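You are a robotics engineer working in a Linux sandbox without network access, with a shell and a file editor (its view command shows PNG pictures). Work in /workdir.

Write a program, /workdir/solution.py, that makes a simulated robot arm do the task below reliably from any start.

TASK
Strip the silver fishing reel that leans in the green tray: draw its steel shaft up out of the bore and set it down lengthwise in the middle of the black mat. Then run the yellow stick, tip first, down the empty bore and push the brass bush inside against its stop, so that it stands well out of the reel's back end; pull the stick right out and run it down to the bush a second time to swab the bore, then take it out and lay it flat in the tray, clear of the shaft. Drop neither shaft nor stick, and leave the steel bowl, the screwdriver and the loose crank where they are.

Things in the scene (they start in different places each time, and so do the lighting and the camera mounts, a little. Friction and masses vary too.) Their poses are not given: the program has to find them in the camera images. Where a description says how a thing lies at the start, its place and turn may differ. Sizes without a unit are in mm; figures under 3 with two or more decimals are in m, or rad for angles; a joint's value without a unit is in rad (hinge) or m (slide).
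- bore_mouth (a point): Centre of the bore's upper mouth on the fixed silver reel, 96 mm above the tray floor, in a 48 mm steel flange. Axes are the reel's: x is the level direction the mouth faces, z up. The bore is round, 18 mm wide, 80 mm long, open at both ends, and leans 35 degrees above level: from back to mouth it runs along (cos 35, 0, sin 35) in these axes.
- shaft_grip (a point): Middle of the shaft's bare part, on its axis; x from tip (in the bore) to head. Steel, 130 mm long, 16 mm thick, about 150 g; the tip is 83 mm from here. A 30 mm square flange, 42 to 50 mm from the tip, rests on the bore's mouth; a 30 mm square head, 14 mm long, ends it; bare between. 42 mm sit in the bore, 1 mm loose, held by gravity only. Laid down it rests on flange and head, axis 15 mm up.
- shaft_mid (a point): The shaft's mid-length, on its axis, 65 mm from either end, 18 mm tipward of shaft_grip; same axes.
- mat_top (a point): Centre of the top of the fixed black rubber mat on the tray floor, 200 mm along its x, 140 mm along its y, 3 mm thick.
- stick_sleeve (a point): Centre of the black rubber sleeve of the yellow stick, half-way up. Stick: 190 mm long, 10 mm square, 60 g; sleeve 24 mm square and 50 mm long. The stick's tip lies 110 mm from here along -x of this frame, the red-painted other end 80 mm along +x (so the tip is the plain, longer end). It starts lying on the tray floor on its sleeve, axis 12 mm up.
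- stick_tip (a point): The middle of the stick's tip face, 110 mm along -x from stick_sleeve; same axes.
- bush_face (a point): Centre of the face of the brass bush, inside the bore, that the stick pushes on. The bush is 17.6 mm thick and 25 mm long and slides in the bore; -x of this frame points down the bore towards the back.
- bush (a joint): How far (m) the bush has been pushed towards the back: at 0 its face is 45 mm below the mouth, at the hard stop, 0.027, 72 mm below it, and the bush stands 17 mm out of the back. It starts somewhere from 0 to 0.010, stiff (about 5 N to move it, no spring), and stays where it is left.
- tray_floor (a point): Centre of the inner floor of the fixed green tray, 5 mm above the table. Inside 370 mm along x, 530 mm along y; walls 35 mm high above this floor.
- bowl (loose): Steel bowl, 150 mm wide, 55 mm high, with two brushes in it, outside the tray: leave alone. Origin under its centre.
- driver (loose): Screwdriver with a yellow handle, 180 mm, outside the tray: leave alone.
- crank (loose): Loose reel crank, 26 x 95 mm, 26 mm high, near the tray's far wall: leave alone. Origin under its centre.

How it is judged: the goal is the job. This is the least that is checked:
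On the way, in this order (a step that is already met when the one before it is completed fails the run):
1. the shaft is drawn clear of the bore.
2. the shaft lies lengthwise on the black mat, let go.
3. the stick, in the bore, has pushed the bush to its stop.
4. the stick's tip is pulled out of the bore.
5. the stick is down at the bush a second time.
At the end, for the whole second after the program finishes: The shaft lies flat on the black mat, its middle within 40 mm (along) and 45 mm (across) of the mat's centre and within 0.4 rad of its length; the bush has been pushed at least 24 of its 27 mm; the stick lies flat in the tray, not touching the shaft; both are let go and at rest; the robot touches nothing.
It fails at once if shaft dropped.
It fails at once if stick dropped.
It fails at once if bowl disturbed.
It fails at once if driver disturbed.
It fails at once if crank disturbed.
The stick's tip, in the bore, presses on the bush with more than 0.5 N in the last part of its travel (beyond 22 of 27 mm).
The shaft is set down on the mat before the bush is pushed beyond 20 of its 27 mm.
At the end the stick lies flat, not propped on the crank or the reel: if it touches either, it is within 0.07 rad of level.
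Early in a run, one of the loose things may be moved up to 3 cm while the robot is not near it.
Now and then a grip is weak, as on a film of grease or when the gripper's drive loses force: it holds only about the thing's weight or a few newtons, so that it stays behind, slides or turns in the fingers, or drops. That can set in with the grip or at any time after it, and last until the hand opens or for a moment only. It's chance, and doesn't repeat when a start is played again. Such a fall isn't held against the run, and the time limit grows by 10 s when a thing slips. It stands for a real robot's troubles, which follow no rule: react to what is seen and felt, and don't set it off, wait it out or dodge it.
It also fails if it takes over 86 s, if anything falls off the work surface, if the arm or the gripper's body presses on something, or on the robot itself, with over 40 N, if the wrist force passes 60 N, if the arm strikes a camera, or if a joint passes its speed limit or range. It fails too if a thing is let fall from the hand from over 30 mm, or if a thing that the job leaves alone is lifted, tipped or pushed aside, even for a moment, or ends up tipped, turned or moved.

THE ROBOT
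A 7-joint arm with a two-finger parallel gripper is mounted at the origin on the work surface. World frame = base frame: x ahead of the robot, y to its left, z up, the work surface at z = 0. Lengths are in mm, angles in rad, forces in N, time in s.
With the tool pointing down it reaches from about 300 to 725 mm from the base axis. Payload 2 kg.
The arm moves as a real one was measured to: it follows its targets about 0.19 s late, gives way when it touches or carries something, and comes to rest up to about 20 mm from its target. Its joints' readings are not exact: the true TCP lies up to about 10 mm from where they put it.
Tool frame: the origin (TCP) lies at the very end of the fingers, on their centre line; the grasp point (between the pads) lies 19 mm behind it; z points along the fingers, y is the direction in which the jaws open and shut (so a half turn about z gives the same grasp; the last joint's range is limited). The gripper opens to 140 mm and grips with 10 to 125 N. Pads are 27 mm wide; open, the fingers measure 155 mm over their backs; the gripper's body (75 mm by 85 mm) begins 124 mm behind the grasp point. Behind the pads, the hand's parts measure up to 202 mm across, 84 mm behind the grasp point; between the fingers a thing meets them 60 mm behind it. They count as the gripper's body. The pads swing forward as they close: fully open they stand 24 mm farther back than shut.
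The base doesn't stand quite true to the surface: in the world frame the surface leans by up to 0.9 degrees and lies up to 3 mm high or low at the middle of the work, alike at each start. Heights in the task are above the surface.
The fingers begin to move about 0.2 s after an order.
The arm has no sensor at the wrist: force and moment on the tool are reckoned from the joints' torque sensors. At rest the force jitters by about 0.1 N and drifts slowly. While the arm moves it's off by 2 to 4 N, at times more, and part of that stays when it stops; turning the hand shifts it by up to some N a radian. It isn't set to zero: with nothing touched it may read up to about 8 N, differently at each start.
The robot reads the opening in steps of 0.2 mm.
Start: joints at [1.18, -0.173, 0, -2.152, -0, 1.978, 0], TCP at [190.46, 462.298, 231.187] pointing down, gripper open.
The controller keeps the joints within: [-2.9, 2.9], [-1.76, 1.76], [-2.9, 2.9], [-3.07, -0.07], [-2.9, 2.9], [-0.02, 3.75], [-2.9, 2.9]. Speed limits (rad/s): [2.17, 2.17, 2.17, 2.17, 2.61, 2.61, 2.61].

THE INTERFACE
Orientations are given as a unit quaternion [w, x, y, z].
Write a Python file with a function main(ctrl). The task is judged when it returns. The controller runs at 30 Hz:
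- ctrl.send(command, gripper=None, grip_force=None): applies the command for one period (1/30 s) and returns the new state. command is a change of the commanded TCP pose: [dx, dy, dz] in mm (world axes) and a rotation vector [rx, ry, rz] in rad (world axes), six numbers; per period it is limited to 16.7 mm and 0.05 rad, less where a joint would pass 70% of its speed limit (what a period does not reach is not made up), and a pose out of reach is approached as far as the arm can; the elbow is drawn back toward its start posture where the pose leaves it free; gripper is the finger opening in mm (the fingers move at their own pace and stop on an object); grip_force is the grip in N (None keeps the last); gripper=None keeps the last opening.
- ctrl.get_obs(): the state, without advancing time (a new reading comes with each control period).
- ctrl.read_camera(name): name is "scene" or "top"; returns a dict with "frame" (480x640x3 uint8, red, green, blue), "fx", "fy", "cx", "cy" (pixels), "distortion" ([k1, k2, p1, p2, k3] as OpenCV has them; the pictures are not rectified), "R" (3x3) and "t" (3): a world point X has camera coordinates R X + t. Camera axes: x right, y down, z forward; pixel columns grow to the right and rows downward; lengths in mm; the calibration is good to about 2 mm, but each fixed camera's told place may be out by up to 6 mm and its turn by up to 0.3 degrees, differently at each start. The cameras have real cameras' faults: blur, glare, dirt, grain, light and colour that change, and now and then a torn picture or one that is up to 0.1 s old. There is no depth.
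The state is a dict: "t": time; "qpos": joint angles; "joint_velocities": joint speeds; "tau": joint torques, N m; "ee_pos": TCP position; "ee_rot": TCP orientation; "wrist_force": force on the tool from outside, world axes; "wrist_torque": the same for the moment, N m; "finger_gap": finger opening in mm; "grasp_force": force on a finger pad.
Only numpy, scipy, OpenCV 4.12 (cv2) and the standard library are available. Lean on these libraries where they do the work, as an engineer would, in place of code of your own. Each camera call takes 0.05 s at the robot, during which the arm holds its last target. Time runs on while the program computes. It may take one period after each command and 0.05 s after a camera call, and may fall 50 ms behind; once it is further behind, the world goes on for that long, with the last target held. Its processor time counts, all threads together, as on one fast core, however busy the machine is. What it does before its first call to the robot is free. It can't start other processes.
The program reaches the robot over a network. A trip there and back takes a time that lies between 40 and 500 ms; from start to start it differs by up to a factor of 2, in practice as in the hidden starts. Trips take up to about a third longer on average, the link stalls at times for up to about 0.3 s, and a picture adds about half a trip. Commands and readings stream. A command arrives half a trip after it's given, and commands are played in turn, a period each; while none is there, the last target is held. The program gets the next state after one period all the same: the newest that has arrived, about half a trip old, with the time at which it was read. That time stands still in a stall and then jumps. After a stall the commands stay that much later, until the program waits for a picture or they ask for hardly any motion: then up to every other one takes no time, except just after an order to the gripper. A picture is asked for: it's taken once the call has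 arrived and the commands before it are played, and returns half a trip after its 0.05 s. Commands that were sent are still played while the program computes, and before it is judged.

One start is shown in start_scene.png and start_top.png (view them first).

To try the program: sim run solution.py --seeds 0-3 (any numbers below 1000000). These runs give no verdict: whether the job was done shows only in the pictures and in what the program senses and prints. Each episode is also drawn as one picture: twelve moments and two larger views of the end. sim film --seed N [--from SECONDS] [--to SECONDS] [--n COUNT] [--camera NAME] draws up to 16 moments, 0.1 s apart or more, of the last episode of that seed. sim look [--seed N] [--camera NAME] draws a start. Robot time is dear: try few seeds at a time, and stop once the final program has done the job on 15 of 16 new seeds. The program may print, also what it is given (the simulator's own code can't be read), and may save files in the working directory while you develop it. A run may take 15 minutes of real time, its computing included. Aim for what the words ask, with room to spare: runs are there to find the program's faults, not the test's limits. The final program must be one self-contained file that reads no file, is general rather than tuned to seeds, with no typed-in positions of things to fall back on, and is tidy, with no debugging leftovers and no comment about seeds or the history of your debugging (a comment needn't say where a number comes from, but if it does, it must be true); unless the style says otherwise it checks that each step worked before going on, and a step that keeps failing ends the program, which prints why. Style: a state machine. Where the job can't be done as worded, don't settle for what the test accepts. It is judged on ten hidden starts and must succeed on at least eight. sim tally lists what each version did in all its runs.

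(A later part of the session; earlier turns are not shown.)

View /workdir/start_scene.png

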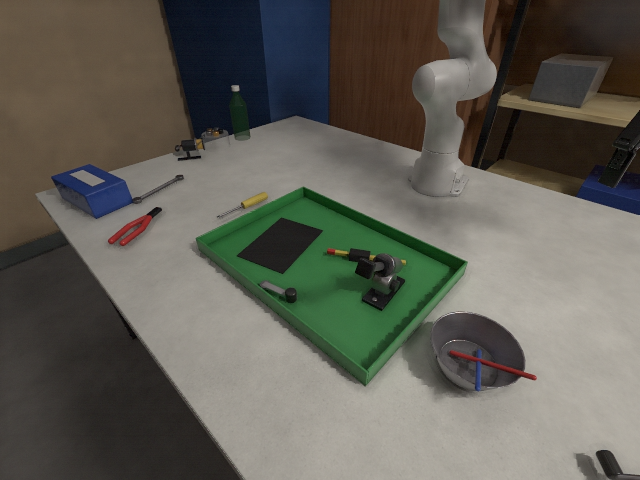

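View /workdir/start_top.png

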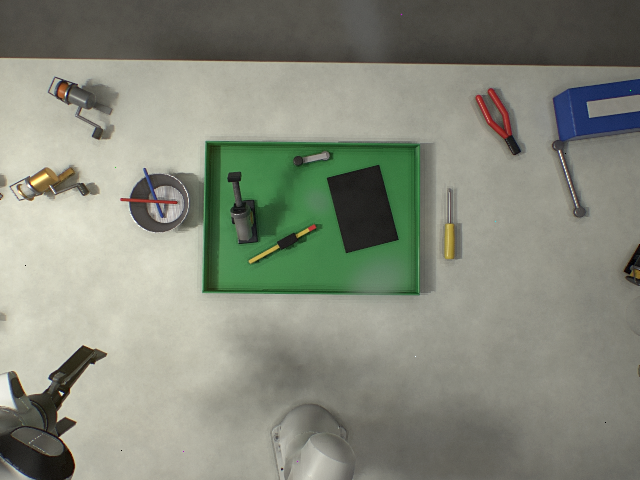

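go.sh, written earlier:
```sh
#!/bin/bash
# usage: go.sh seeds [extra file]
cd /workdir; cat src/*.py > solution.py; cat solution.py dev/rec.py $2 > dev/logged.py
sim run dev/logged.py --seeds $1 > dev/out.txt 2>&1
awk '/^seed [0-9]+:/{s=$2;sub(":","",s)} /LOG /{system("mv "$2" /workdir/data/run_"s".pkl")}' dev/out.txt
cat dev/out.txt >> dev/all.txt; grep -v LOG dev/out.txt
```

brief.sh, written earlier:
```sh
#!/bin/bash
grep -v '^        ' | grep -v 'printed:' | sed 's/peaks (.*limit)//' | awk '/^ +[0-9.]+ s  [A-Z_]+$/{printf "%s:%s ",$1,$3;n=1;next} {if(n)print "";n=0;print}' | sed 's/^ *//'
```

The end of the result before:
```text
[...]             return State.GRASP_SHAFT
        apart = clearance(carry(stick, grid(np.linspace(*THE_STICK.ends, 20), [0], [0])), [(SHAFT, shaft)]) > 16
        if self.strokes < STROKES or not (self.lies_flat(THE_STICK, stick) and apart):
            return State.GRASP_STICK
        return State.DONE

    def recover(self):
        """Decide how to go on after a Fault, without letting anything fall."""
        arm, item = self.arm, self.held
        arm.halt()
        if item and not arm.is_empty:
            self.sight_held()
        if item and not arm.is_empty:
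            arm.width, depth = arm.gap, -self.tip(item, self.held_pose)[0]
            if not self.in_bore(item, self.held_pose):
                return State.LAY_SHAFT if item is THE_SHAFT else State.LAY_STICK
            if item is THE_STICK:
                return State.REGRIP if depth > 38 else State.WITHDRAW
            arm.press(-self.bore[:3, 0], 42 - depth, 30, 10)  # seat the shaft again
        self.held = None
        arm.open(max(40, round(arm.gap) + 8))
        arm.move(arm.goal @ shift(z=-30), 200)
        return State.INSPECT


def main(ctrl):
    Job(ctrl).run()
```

```bash
cd /workdir && (python3 -m pyflakes solution.py 2>&1 | head); time sim run solution.py --seeds 1000-1003 2>&1 | tee data/final_a.txt
```

```text
seed 1000: ran (55.08 s, 2.13 s of it while the program computed)
  peaks (forces smoothed over 0.04 s; joint_speed as a share of its limit): {'wrist_N': 19.62, 'joint_speed': 0.71}
  printed:
      0.0 s  SURVEY
      0.8 s  GRASP_SHAFT
      7.5 s  DRAW_SHAFT
      9.3 s  LAY_SHAFT
     15.5 s  INSPECT
     19.1 s  the shaft is 1 mm along and -1 mm across from the mat's middle, 0.01 rad askew
     19.1 s  GRASP_STICK
     25.0 s  CARRY_STICK
     30.7 s  ENTER_BORE
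     34.4 s  PUSH_BUSH
     36.6 s  stroke 1: stop felt 72.7 mm below the mouth
     36.6 s  WITHDRAW
     38.7 s  ENTER_BORE
     40.7 s  PUSH_BUSH
     43.0 s  stroke 2: stop felt 72.9 mm below the mouth
     43.0 s  WITHDRAW
     45.1 s  LAY_STICK
     50.7 s  INSPECT
     53.5 s  the shaft is 1 mm along and -1 mm across from the mat's middle, 0.01 rad askew
     53.5 s  done: shaft on the mat, bush at its stop, bore swabbed, stick in the tray
seed 1001: stopped at 86.00 s: out of time (86.0 s, 3.39 s of it while the program computed)
  peaks (forces smoothed over 0.04 s; joint_speed as a share of its limit): {'wrist_N': 11.42, 'joint_speed': 0.63}
  printed:
      0.0 s  SURVEY
      0.8 s  GRASP_SHAFT
      9.1 s  DRAW_SHAFT
     10.8 s  LAY_SHAFT
     16.4 s  INSPECT
     18.9 s  the shaft is -3 mm along and -1 mm across from the mat's middle, 0.02 rad askew
     18.9 s  GRASP_STICK
     25.0 s  CARRY_STICK
     28.8 s  ENTER_BORE
     33.6 s  the tip met the flange; feeling for the mouth
     40.4 s  CARRY_STICK
     42.4 s  ENTER_BORE
     46.9 s  the tip met the flange; feeling for the mouth
     54.1 s  ENTER_BORE failed: the tip does not find the mouth
     54.1 s  RECOVER
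     54.7 s  LAY_STICK
     60.7 s  INSPECT
     63.5 s  the shaft is -4 mm along and -1 mm across from the mat's middle, 0.03 rad askew
     63.5 s  GRASP_STICK
     70.0 s  CARRY_STICK
     73.6 s  ENTER_BORE
     77.4 s  the tip met the flange; feeling for the mouth
     84.2 s  CARRY_STICK
seed 1002: ran (53.47 s, 2.05 s of it while the program computed)
  peaks (forces smoothed over 0.04 s; joint_speed as a share of its limit): {'wrist_N': 21.36, 'joint_speed': 0.57}
  printed:
      0.0 s  SURVEY
      0.8 s  GRASP_SHAFT
      8.0 s  DRAW_SHAFT
      9.8 s  LAY_SHAFT
     15.5 s  INSPECT
     18.1 s  the shaft is -0 mm along and -1 mm across from the mat's middle, 0.01 rad askew
     18.1 s  GRASP_STICK
     23.9 s  CARRY_STICK
     28.5 s  ENTER_BORE
     31.5 s  PUSH_BUSH
     33.8 s  stroke 1: stop felt 72.7 mm below the mouth
     33.8 s  WITHDRAW
     35.9 s  ENTER_BORE
     37.9 s  PUSH_BUSH
     40.4 s  stroke 2: stop felt 73.0 mm below the mouth
     40.4 s  WITHDRAW
     42.5 s  LAY_STICK
     48.6 s  INSPECT
     51.9 s  the shaft is -0 mm along and -0 mm across from the mat's middle, 0.01 rad askew
     51.9 s  done: shaft on the mat, bush at its stop, bore swabbed, stick in the tray
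seed 1003: ran (52.39 s, 1.9 s of it while the program computed)
  peaks (forces smoothed over 0.04 s; joint_speed as a share of its limit): {'wrist_N': 19.07, 'joint_speed': 0.58}
  printed:
      0.0 s  SURVEY
      0.8 s  GRASP_SHAFT
      7.8 s  DRAW_SHAFT
      9.6 s  LAY_SHAFT
     15.5 s  INSPECT
     18.3 s  the shaft is 1 mm along and 2 mm across from the mat's middle, 0.01 rad askew
     18.3 s  GRASP_STICK
     24.4 s  CARRY_STICK
     27.5 s  ENTER_BORE
     31.6 s  PUSH_BUSH
     34.1 s  stroke 1: stop felt 72.1 mm below the mouth
     34.1 s  WITHDRAW
     36.2 s  ENTER_BORE
     37.9 s  PUSH_BUSH
     40.2 s  stroke 2: stop felt 73.6 mm below the mouth
     40.2 s  WITHDRAW
     42.3 s  LAY_STICK
     48.2 s  INSPECT
     50.8 s  the shaft is 1 mm along and 3 mm across from the mat's middle, 0.02 rad askew
     50.8 s  done: shaft on the mat, bush at its stop, bore swabbed, stick in the tray
seed 1000 drawn, picture: /workdir/pics/film_44_1000.png
seed 1001 drawn, picture: /workdir/pics/film_44_1001.png
seed 1002 drawn, picture: /workdir/pics/film_44_1002.png
seed 1003 drawn, picture: /workdir/pics/film_44_1003.png
4 run

real	1m50.719s
user	0m0.026s
sys	0m0.012s
```

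View /workdir/pics/film_44_1001.png

```bash
cd /workdir && dev/go.sh 1001 | dev/brief.sh; python3 dev/show.py 1001; cat dev/rec.py; cat dev/show.py; cat dev/zoom.py; cat dev/replay.py
```

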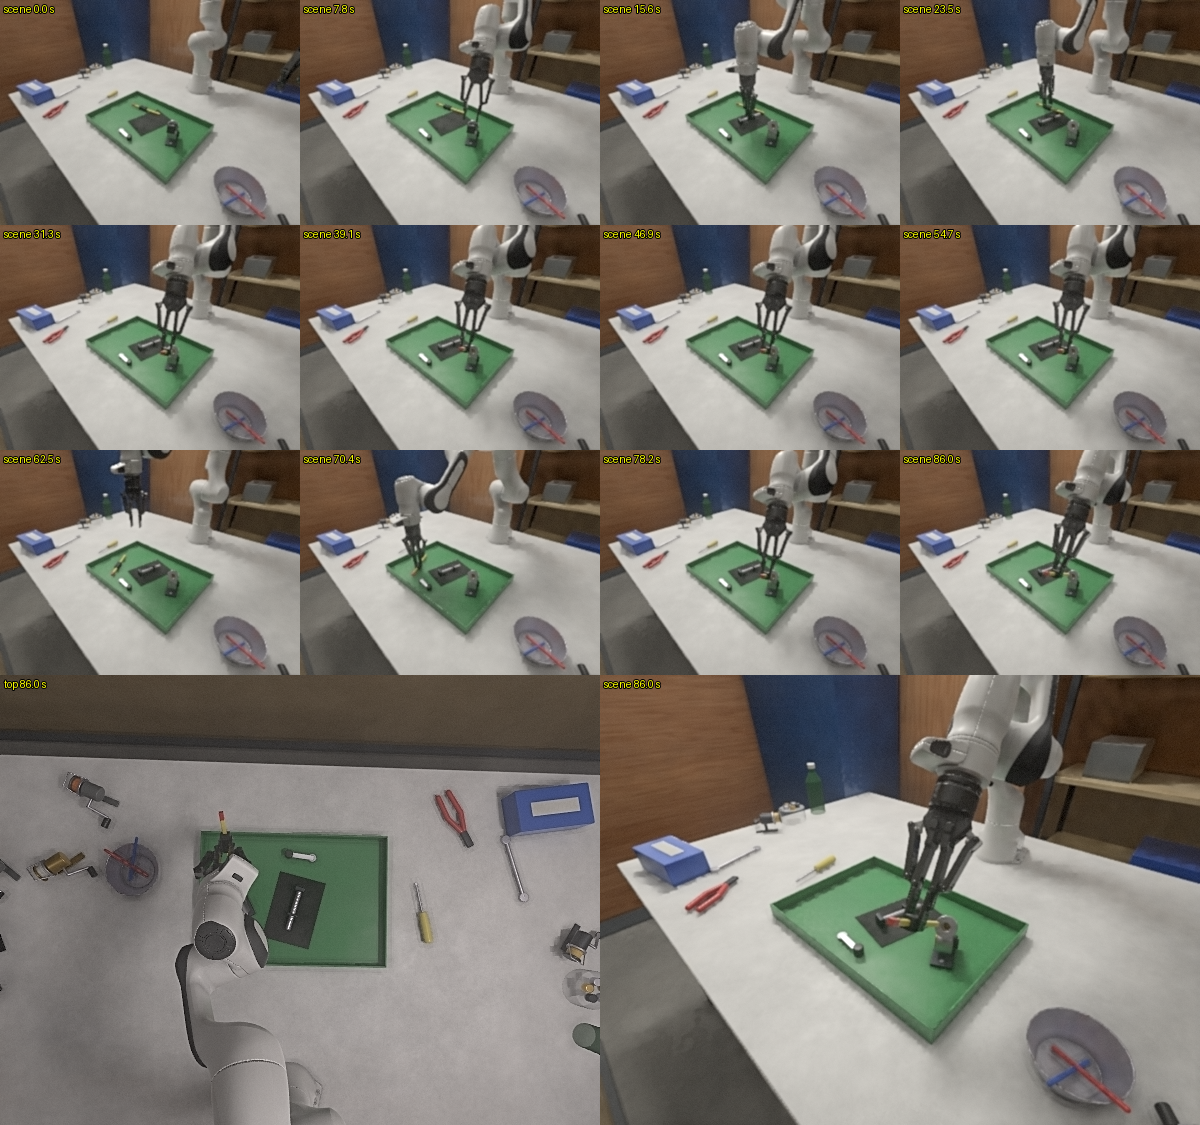

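```text
seed 1001: stopped at 86.00 s: out of time (86.0 s, 3.18 s of it while the program computed)
: {'wrist_N': 11.15, 'joint_speed': 0.63}
0.0:SURVEY 0.8:GRASP_SHAFT 9.0:DRAW_SHAFT 10.7:LAY_SHAFT 16.6:INSPECT 
19.1 s  the shaft is -1 mm along and 3 mm across from the mat's middle, 0.03 rad askew
19.1:GRASP_STICK 25.1:CARRY_STICK 28.9:ENTER_BORE 
33.6 s  the tip met the flange; feeling for the mouth
40.5:CARRY_STICK 42.5:ENTER_BORE 
47.1 s  the tip met the flange; feeling for the mouth
54.2 s  ENTER_BORE failed: the tip does not find the mouth
54.2:RECOVER 54.8:LAY_STICK 60.7:INSPECT 
63.5 s  the shaft is -1 mm along and 4 mm across from the mat's middle, 0.03 rad askew
63.5:GRASP_STICK 70.0:CARRY_STICK 73.6:ENTER_BORE 
77.4 s  the tip met the flange; feeling for the mouth
84.2:CARRY_STICK 
qmin [-0.35 -0.75 -0.54 -2.69 -0.33  1.93 -0.84] qmax [ 1.18  0.45  0.26 -1.71  0.72  3.08  1.17]
seed 1001 drawn, picture: /workdir/pics/film_45_1001.png
1 run


# ---- development recorder (not part of the solution)
import pickle as _pk, time as _time, traceback as _tb
np.set_printoptions(precision=2,suppress=True,linewidth=170)
_LOG={'steps':[],'looks':[],'ev':[],'say':[]}
def _wrap(cls,name,after):
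    f=getattr(cls,name)
    def g(self,*a,**k):
        h=self.hold;b=self.arm.bias.copy();t=_time.process_time();r=f(self,*a,**k);after(self,r,h,b,_time.process_time()-t);return r
    setattr(cls,name,g)
def _ev(j,kind,pose,**k): _LOG['ev'].append(dict(kind=kind,pose=pose,look=len(_LOG['looks'])-1,t=j.arm.obs['t'],hand=j.arm.pose,gap=j.arm.obs['finger_gap'],poses=dict(j.poses),crank=j.crank,**k))
_fit=fit;_last=[0]
def fit(*a,**k):
    r=_fit(*a,**k);_last[0]=r[1];return r
def _sf(j,r,h,b,t): _ev(j,'hand',j.arm.pose,before=plus(j.arm.pose,b-j.arm.bias),first=not b.any());print('        fingers',r,'sup %.2f'%_last[0],j.arm.bias[:3],'cpu %.2f'%t)
def _sh(j,r,h,b,t):
    _ev(j,j.held.name,j.held_pose,before=j.arm.pose@inv(h));d=minus(h@inv(j.hold),np.eye(4));print('        held',r,'sup %.2f'%_last[0],'moved',d[:3],d[3:]*100,'tip',j.tip(j.held,j.held_pose),'cpu %.2f'%t)
_wrap(Job,'sight_fingers',_sf);_wrap(Job,'sight_held',_sh)
_wrap(Job,'sight_stick',lambda j,r,h,b,t:(_ev(j,'stick',r),print('        stick',(inv(j.tray)@r)[:3,3],'yaw %.2f tilt %.3f sup %.2f cpu %.2f'%(heading(r),r[2,0],_last[0],t))))
_wrap(Job,'sight_shaft',lambda j,r,h,b,t:(_ev(j,'shaft',r),print('        shaft',(inv(j.tray)@r)[:3,3],'yaw %.2f tilt %.3f cpu %.2f'%(heading(r),r[2,0],t))))
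_look=Job.look
def _lk(j,*a,**k):
    _LOG['looks'].append({'top':[],'scene':[]});return _look(j,*a,**k)
Job.look=_lk
_say=Job.say
def _sy(j,t): _LOG['say'].append((j.arm.obs['t'],t));_say(j,t)
Job.say=_sy
def _inject(c,cmd,k): return k
class _Ctrl:
    def __init__(s,c): s.c=c
    def get_obs(s): return s.c.get_obs()
    def save(s):
        j=s.job;_LOG['world']={k:getattr(j,k) for k in('tray','mat','reel','bore','crank')};_LOG['cams']={n:c.pose for n,c in j.cameras.items()}
        _pk.dump(_LOG,open(s.name,'wb'))
    def read_camera(s,n):
        r=s.c.read_camera(n);_LOG['looks'][-1][n].append(r)
        if not hasattr(s,'name'): s.name='/workdir/data/tmp_%d.pkl'%int(abs(r['t'][0])*1e5);print('LOG',s.name)
        return r
    def send(s,cmd,**k):
        o=s.c.send(cmd,**_inject(s,cmd,k));a=s.job.arm;_LOG['steps'].append((o,a.goal,a.bias,a.error,a.trim.copy(),a.zero,s.job.hold,cmd));return o
def main(ctrl):
    c=_Ctrl(ctrl);c.job=Job(c)
    try: c.job.run()
    except Exception: print(_tb.format_exc())
    finally:
        c.save();q=np.array([s[0]['qpos'] for s in _LOG['steps']]);print('qmin',q.min(0),'qmax',q.max(0))
import pickle,sys
sys.path.insert(0,'dev');from plot import plot
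exec(open('solution.py').read());exec('def draw'+open('dev/v1.py').read().split('def draw')[1].split('if __name__')[0])
def load(s):
    L=pickle.load(open(f'data/run_{s}.pkl','rb'));cams={}
    for n in CAMERAS:
        c=cams[n]=Camera(L['looks'][0][n][0]);c.pose=L['cams'][n];c.first=View(c,[a['frame'] for a in L['looks'][0][n]])
    L['views']=lambda i:[View(cams[n],[a['frame'] for a in L['looks'][i][n]]) for n in CAMERAS];return L
if __name__=='__main__':
    L=load(sys.argv[1]);T=[];a,b=(float(sys.argv[2]),float(sys.argv[3])) if len(sys.argv)>2 else (0,200)
    for e in L['ev']:
        if not a<=e['t']<=b: continue
        H=(hand_parts(round(e['gap'])),e['hand']);items=[H]+([({'shaft':SHAFT,'stick':STICK}[e['kind']],e['pose'])] if e['kind']!='hand' else [])+[([rod(0,.1,18)],L['world']['bore'])]
        im=np.ascontiguousarray(np.vstack([draw(v,items,carry(e['pose'],[-20,0,0]),55,3) for v in L['views'](e['look'])]));cv2.putText(im,'%.1f %s'%(e['t'],e['kind']),(4,16),0,.6,(0,0,255),2);T.append(im)
    while len(T)%6 or not T: T.append(np.zeros((666,333,3),np.uint8))
    cv2.imwrite('pics/m.png',np.vstack([np.hstack(T[i:i+6]) for i in range(0,len(T),6)]))
    S=[s for s in L['steps'] if a<=s[0]['t']<=b];t=np.array([s[0]['t'] for s in S]);B=L['world']['bore']
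    def P(s):
        p=shift(*s[0]['ee_pos']);p[:3,:3]=Rotation.from_quat(s[0]['ee_rot'],scalar_first=True).as_matrix();return plus(p,s[2])
    tip=np.array([carry(inv(B)@P(s)@inv(s[6] if s[6] is not None else np.eye(4)),[-110,0,0]) for s in S])
    plot(t,[('err',[s[3][:3] for s in S]),('rot err',[s[3][3:]*1e3 for s in S]),('F bore',[(s[0]['wrist_force']-s[5])@B[:3,:3] for s in S]),('tip yz',tip[:,1:].clip(-9,9)),('tip x, z',np.c_[tip[:,0].clip(-90,60),[P(s)[2,3] for s in S]]),('gap, grip',[(min(s[0]['finger_gap'],60),s[0]['grasp_force']) for s in S])],'pics/p.png',H=180,W=1600)
exec(open('dev/show.py').read().split("if __name__=='__main__':\n    L=")[0])
L=load(sys.argv[1]);T=[]
for t in map(float,sys.argv[2:]):
    e=min(L['ev'],key=lambda e:abs(e['t']-t));H=([Part(p.corners,None) for p in hand_parts(round(e['gap']))]+[rod(0,.1,1)],e['hand'])
    items=[H,(STICK,e['pose']),([rod(0,.1,18),rod(0,.1,48)],L['world']['bore'])]
    T.append(np.vstack([draw(v,items,carry(e['pose'],[-10,0,0]),44,7) for v in L['views'](e['look'])]))
cv2.imwrite('pics/m.png',np.hstack(T))
# rerun the hand / held sightings of logged runs with the present vision code
exec(open('dev/show.py').read().split("if __name__=='__main__':\n    L=")[0]);import time
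np.set_printoptions(precision=1,suppress=True,linewidth=170)
_f=fit
def fit(*a,**k):
    r=_f(*a,**k);print('%.2f'%r[1],end=' ');return r
for s in sys.argv[1:]:
    L=load(s)
    for e in L['ev']:
        if 'before' not in e: continue
        st=min(L['steps'],key=lambda x:abs(x[0]['t']-e['t']+.2))
        class C: get_obs=lambda _:st[0]
        j=Job(C());j.__dict__.update(L['world']);j.poses=e['poses'];j.look=lambda *a:L['views'](e['look']);raw=j.arm.pose;t=time.process_time()
        if e['kind']=='hand':
            first=e['first'] or s=='1a'
            j.calibrated=not first
            if not first: j.arm.bias=minus(e['before'],raw)
            r=j.sight_fingers(j.look());print(s,round(e['t'],1),'hand',first,r,j.arm.bias[:3],'was',minus(e['hand'],raw)[:3],round(time.process_time()-t,2))
        else:
            j.arm.bias=minus(e['hand'],raw);j.held=THE_SHAFT if e['kind']=='shaft' else THE_STICK;j.hold=inv(e['before'])@e['hand'];r=j.sight_held();k=[1,1,1,100,100,100]
            print(s,round(e['t'],1),e['kind'],r,minus(j.held_pose,e['before'])*k,'was',minus(e['pose'],e['before'])*k,round(time.process_time()-t,2))
```

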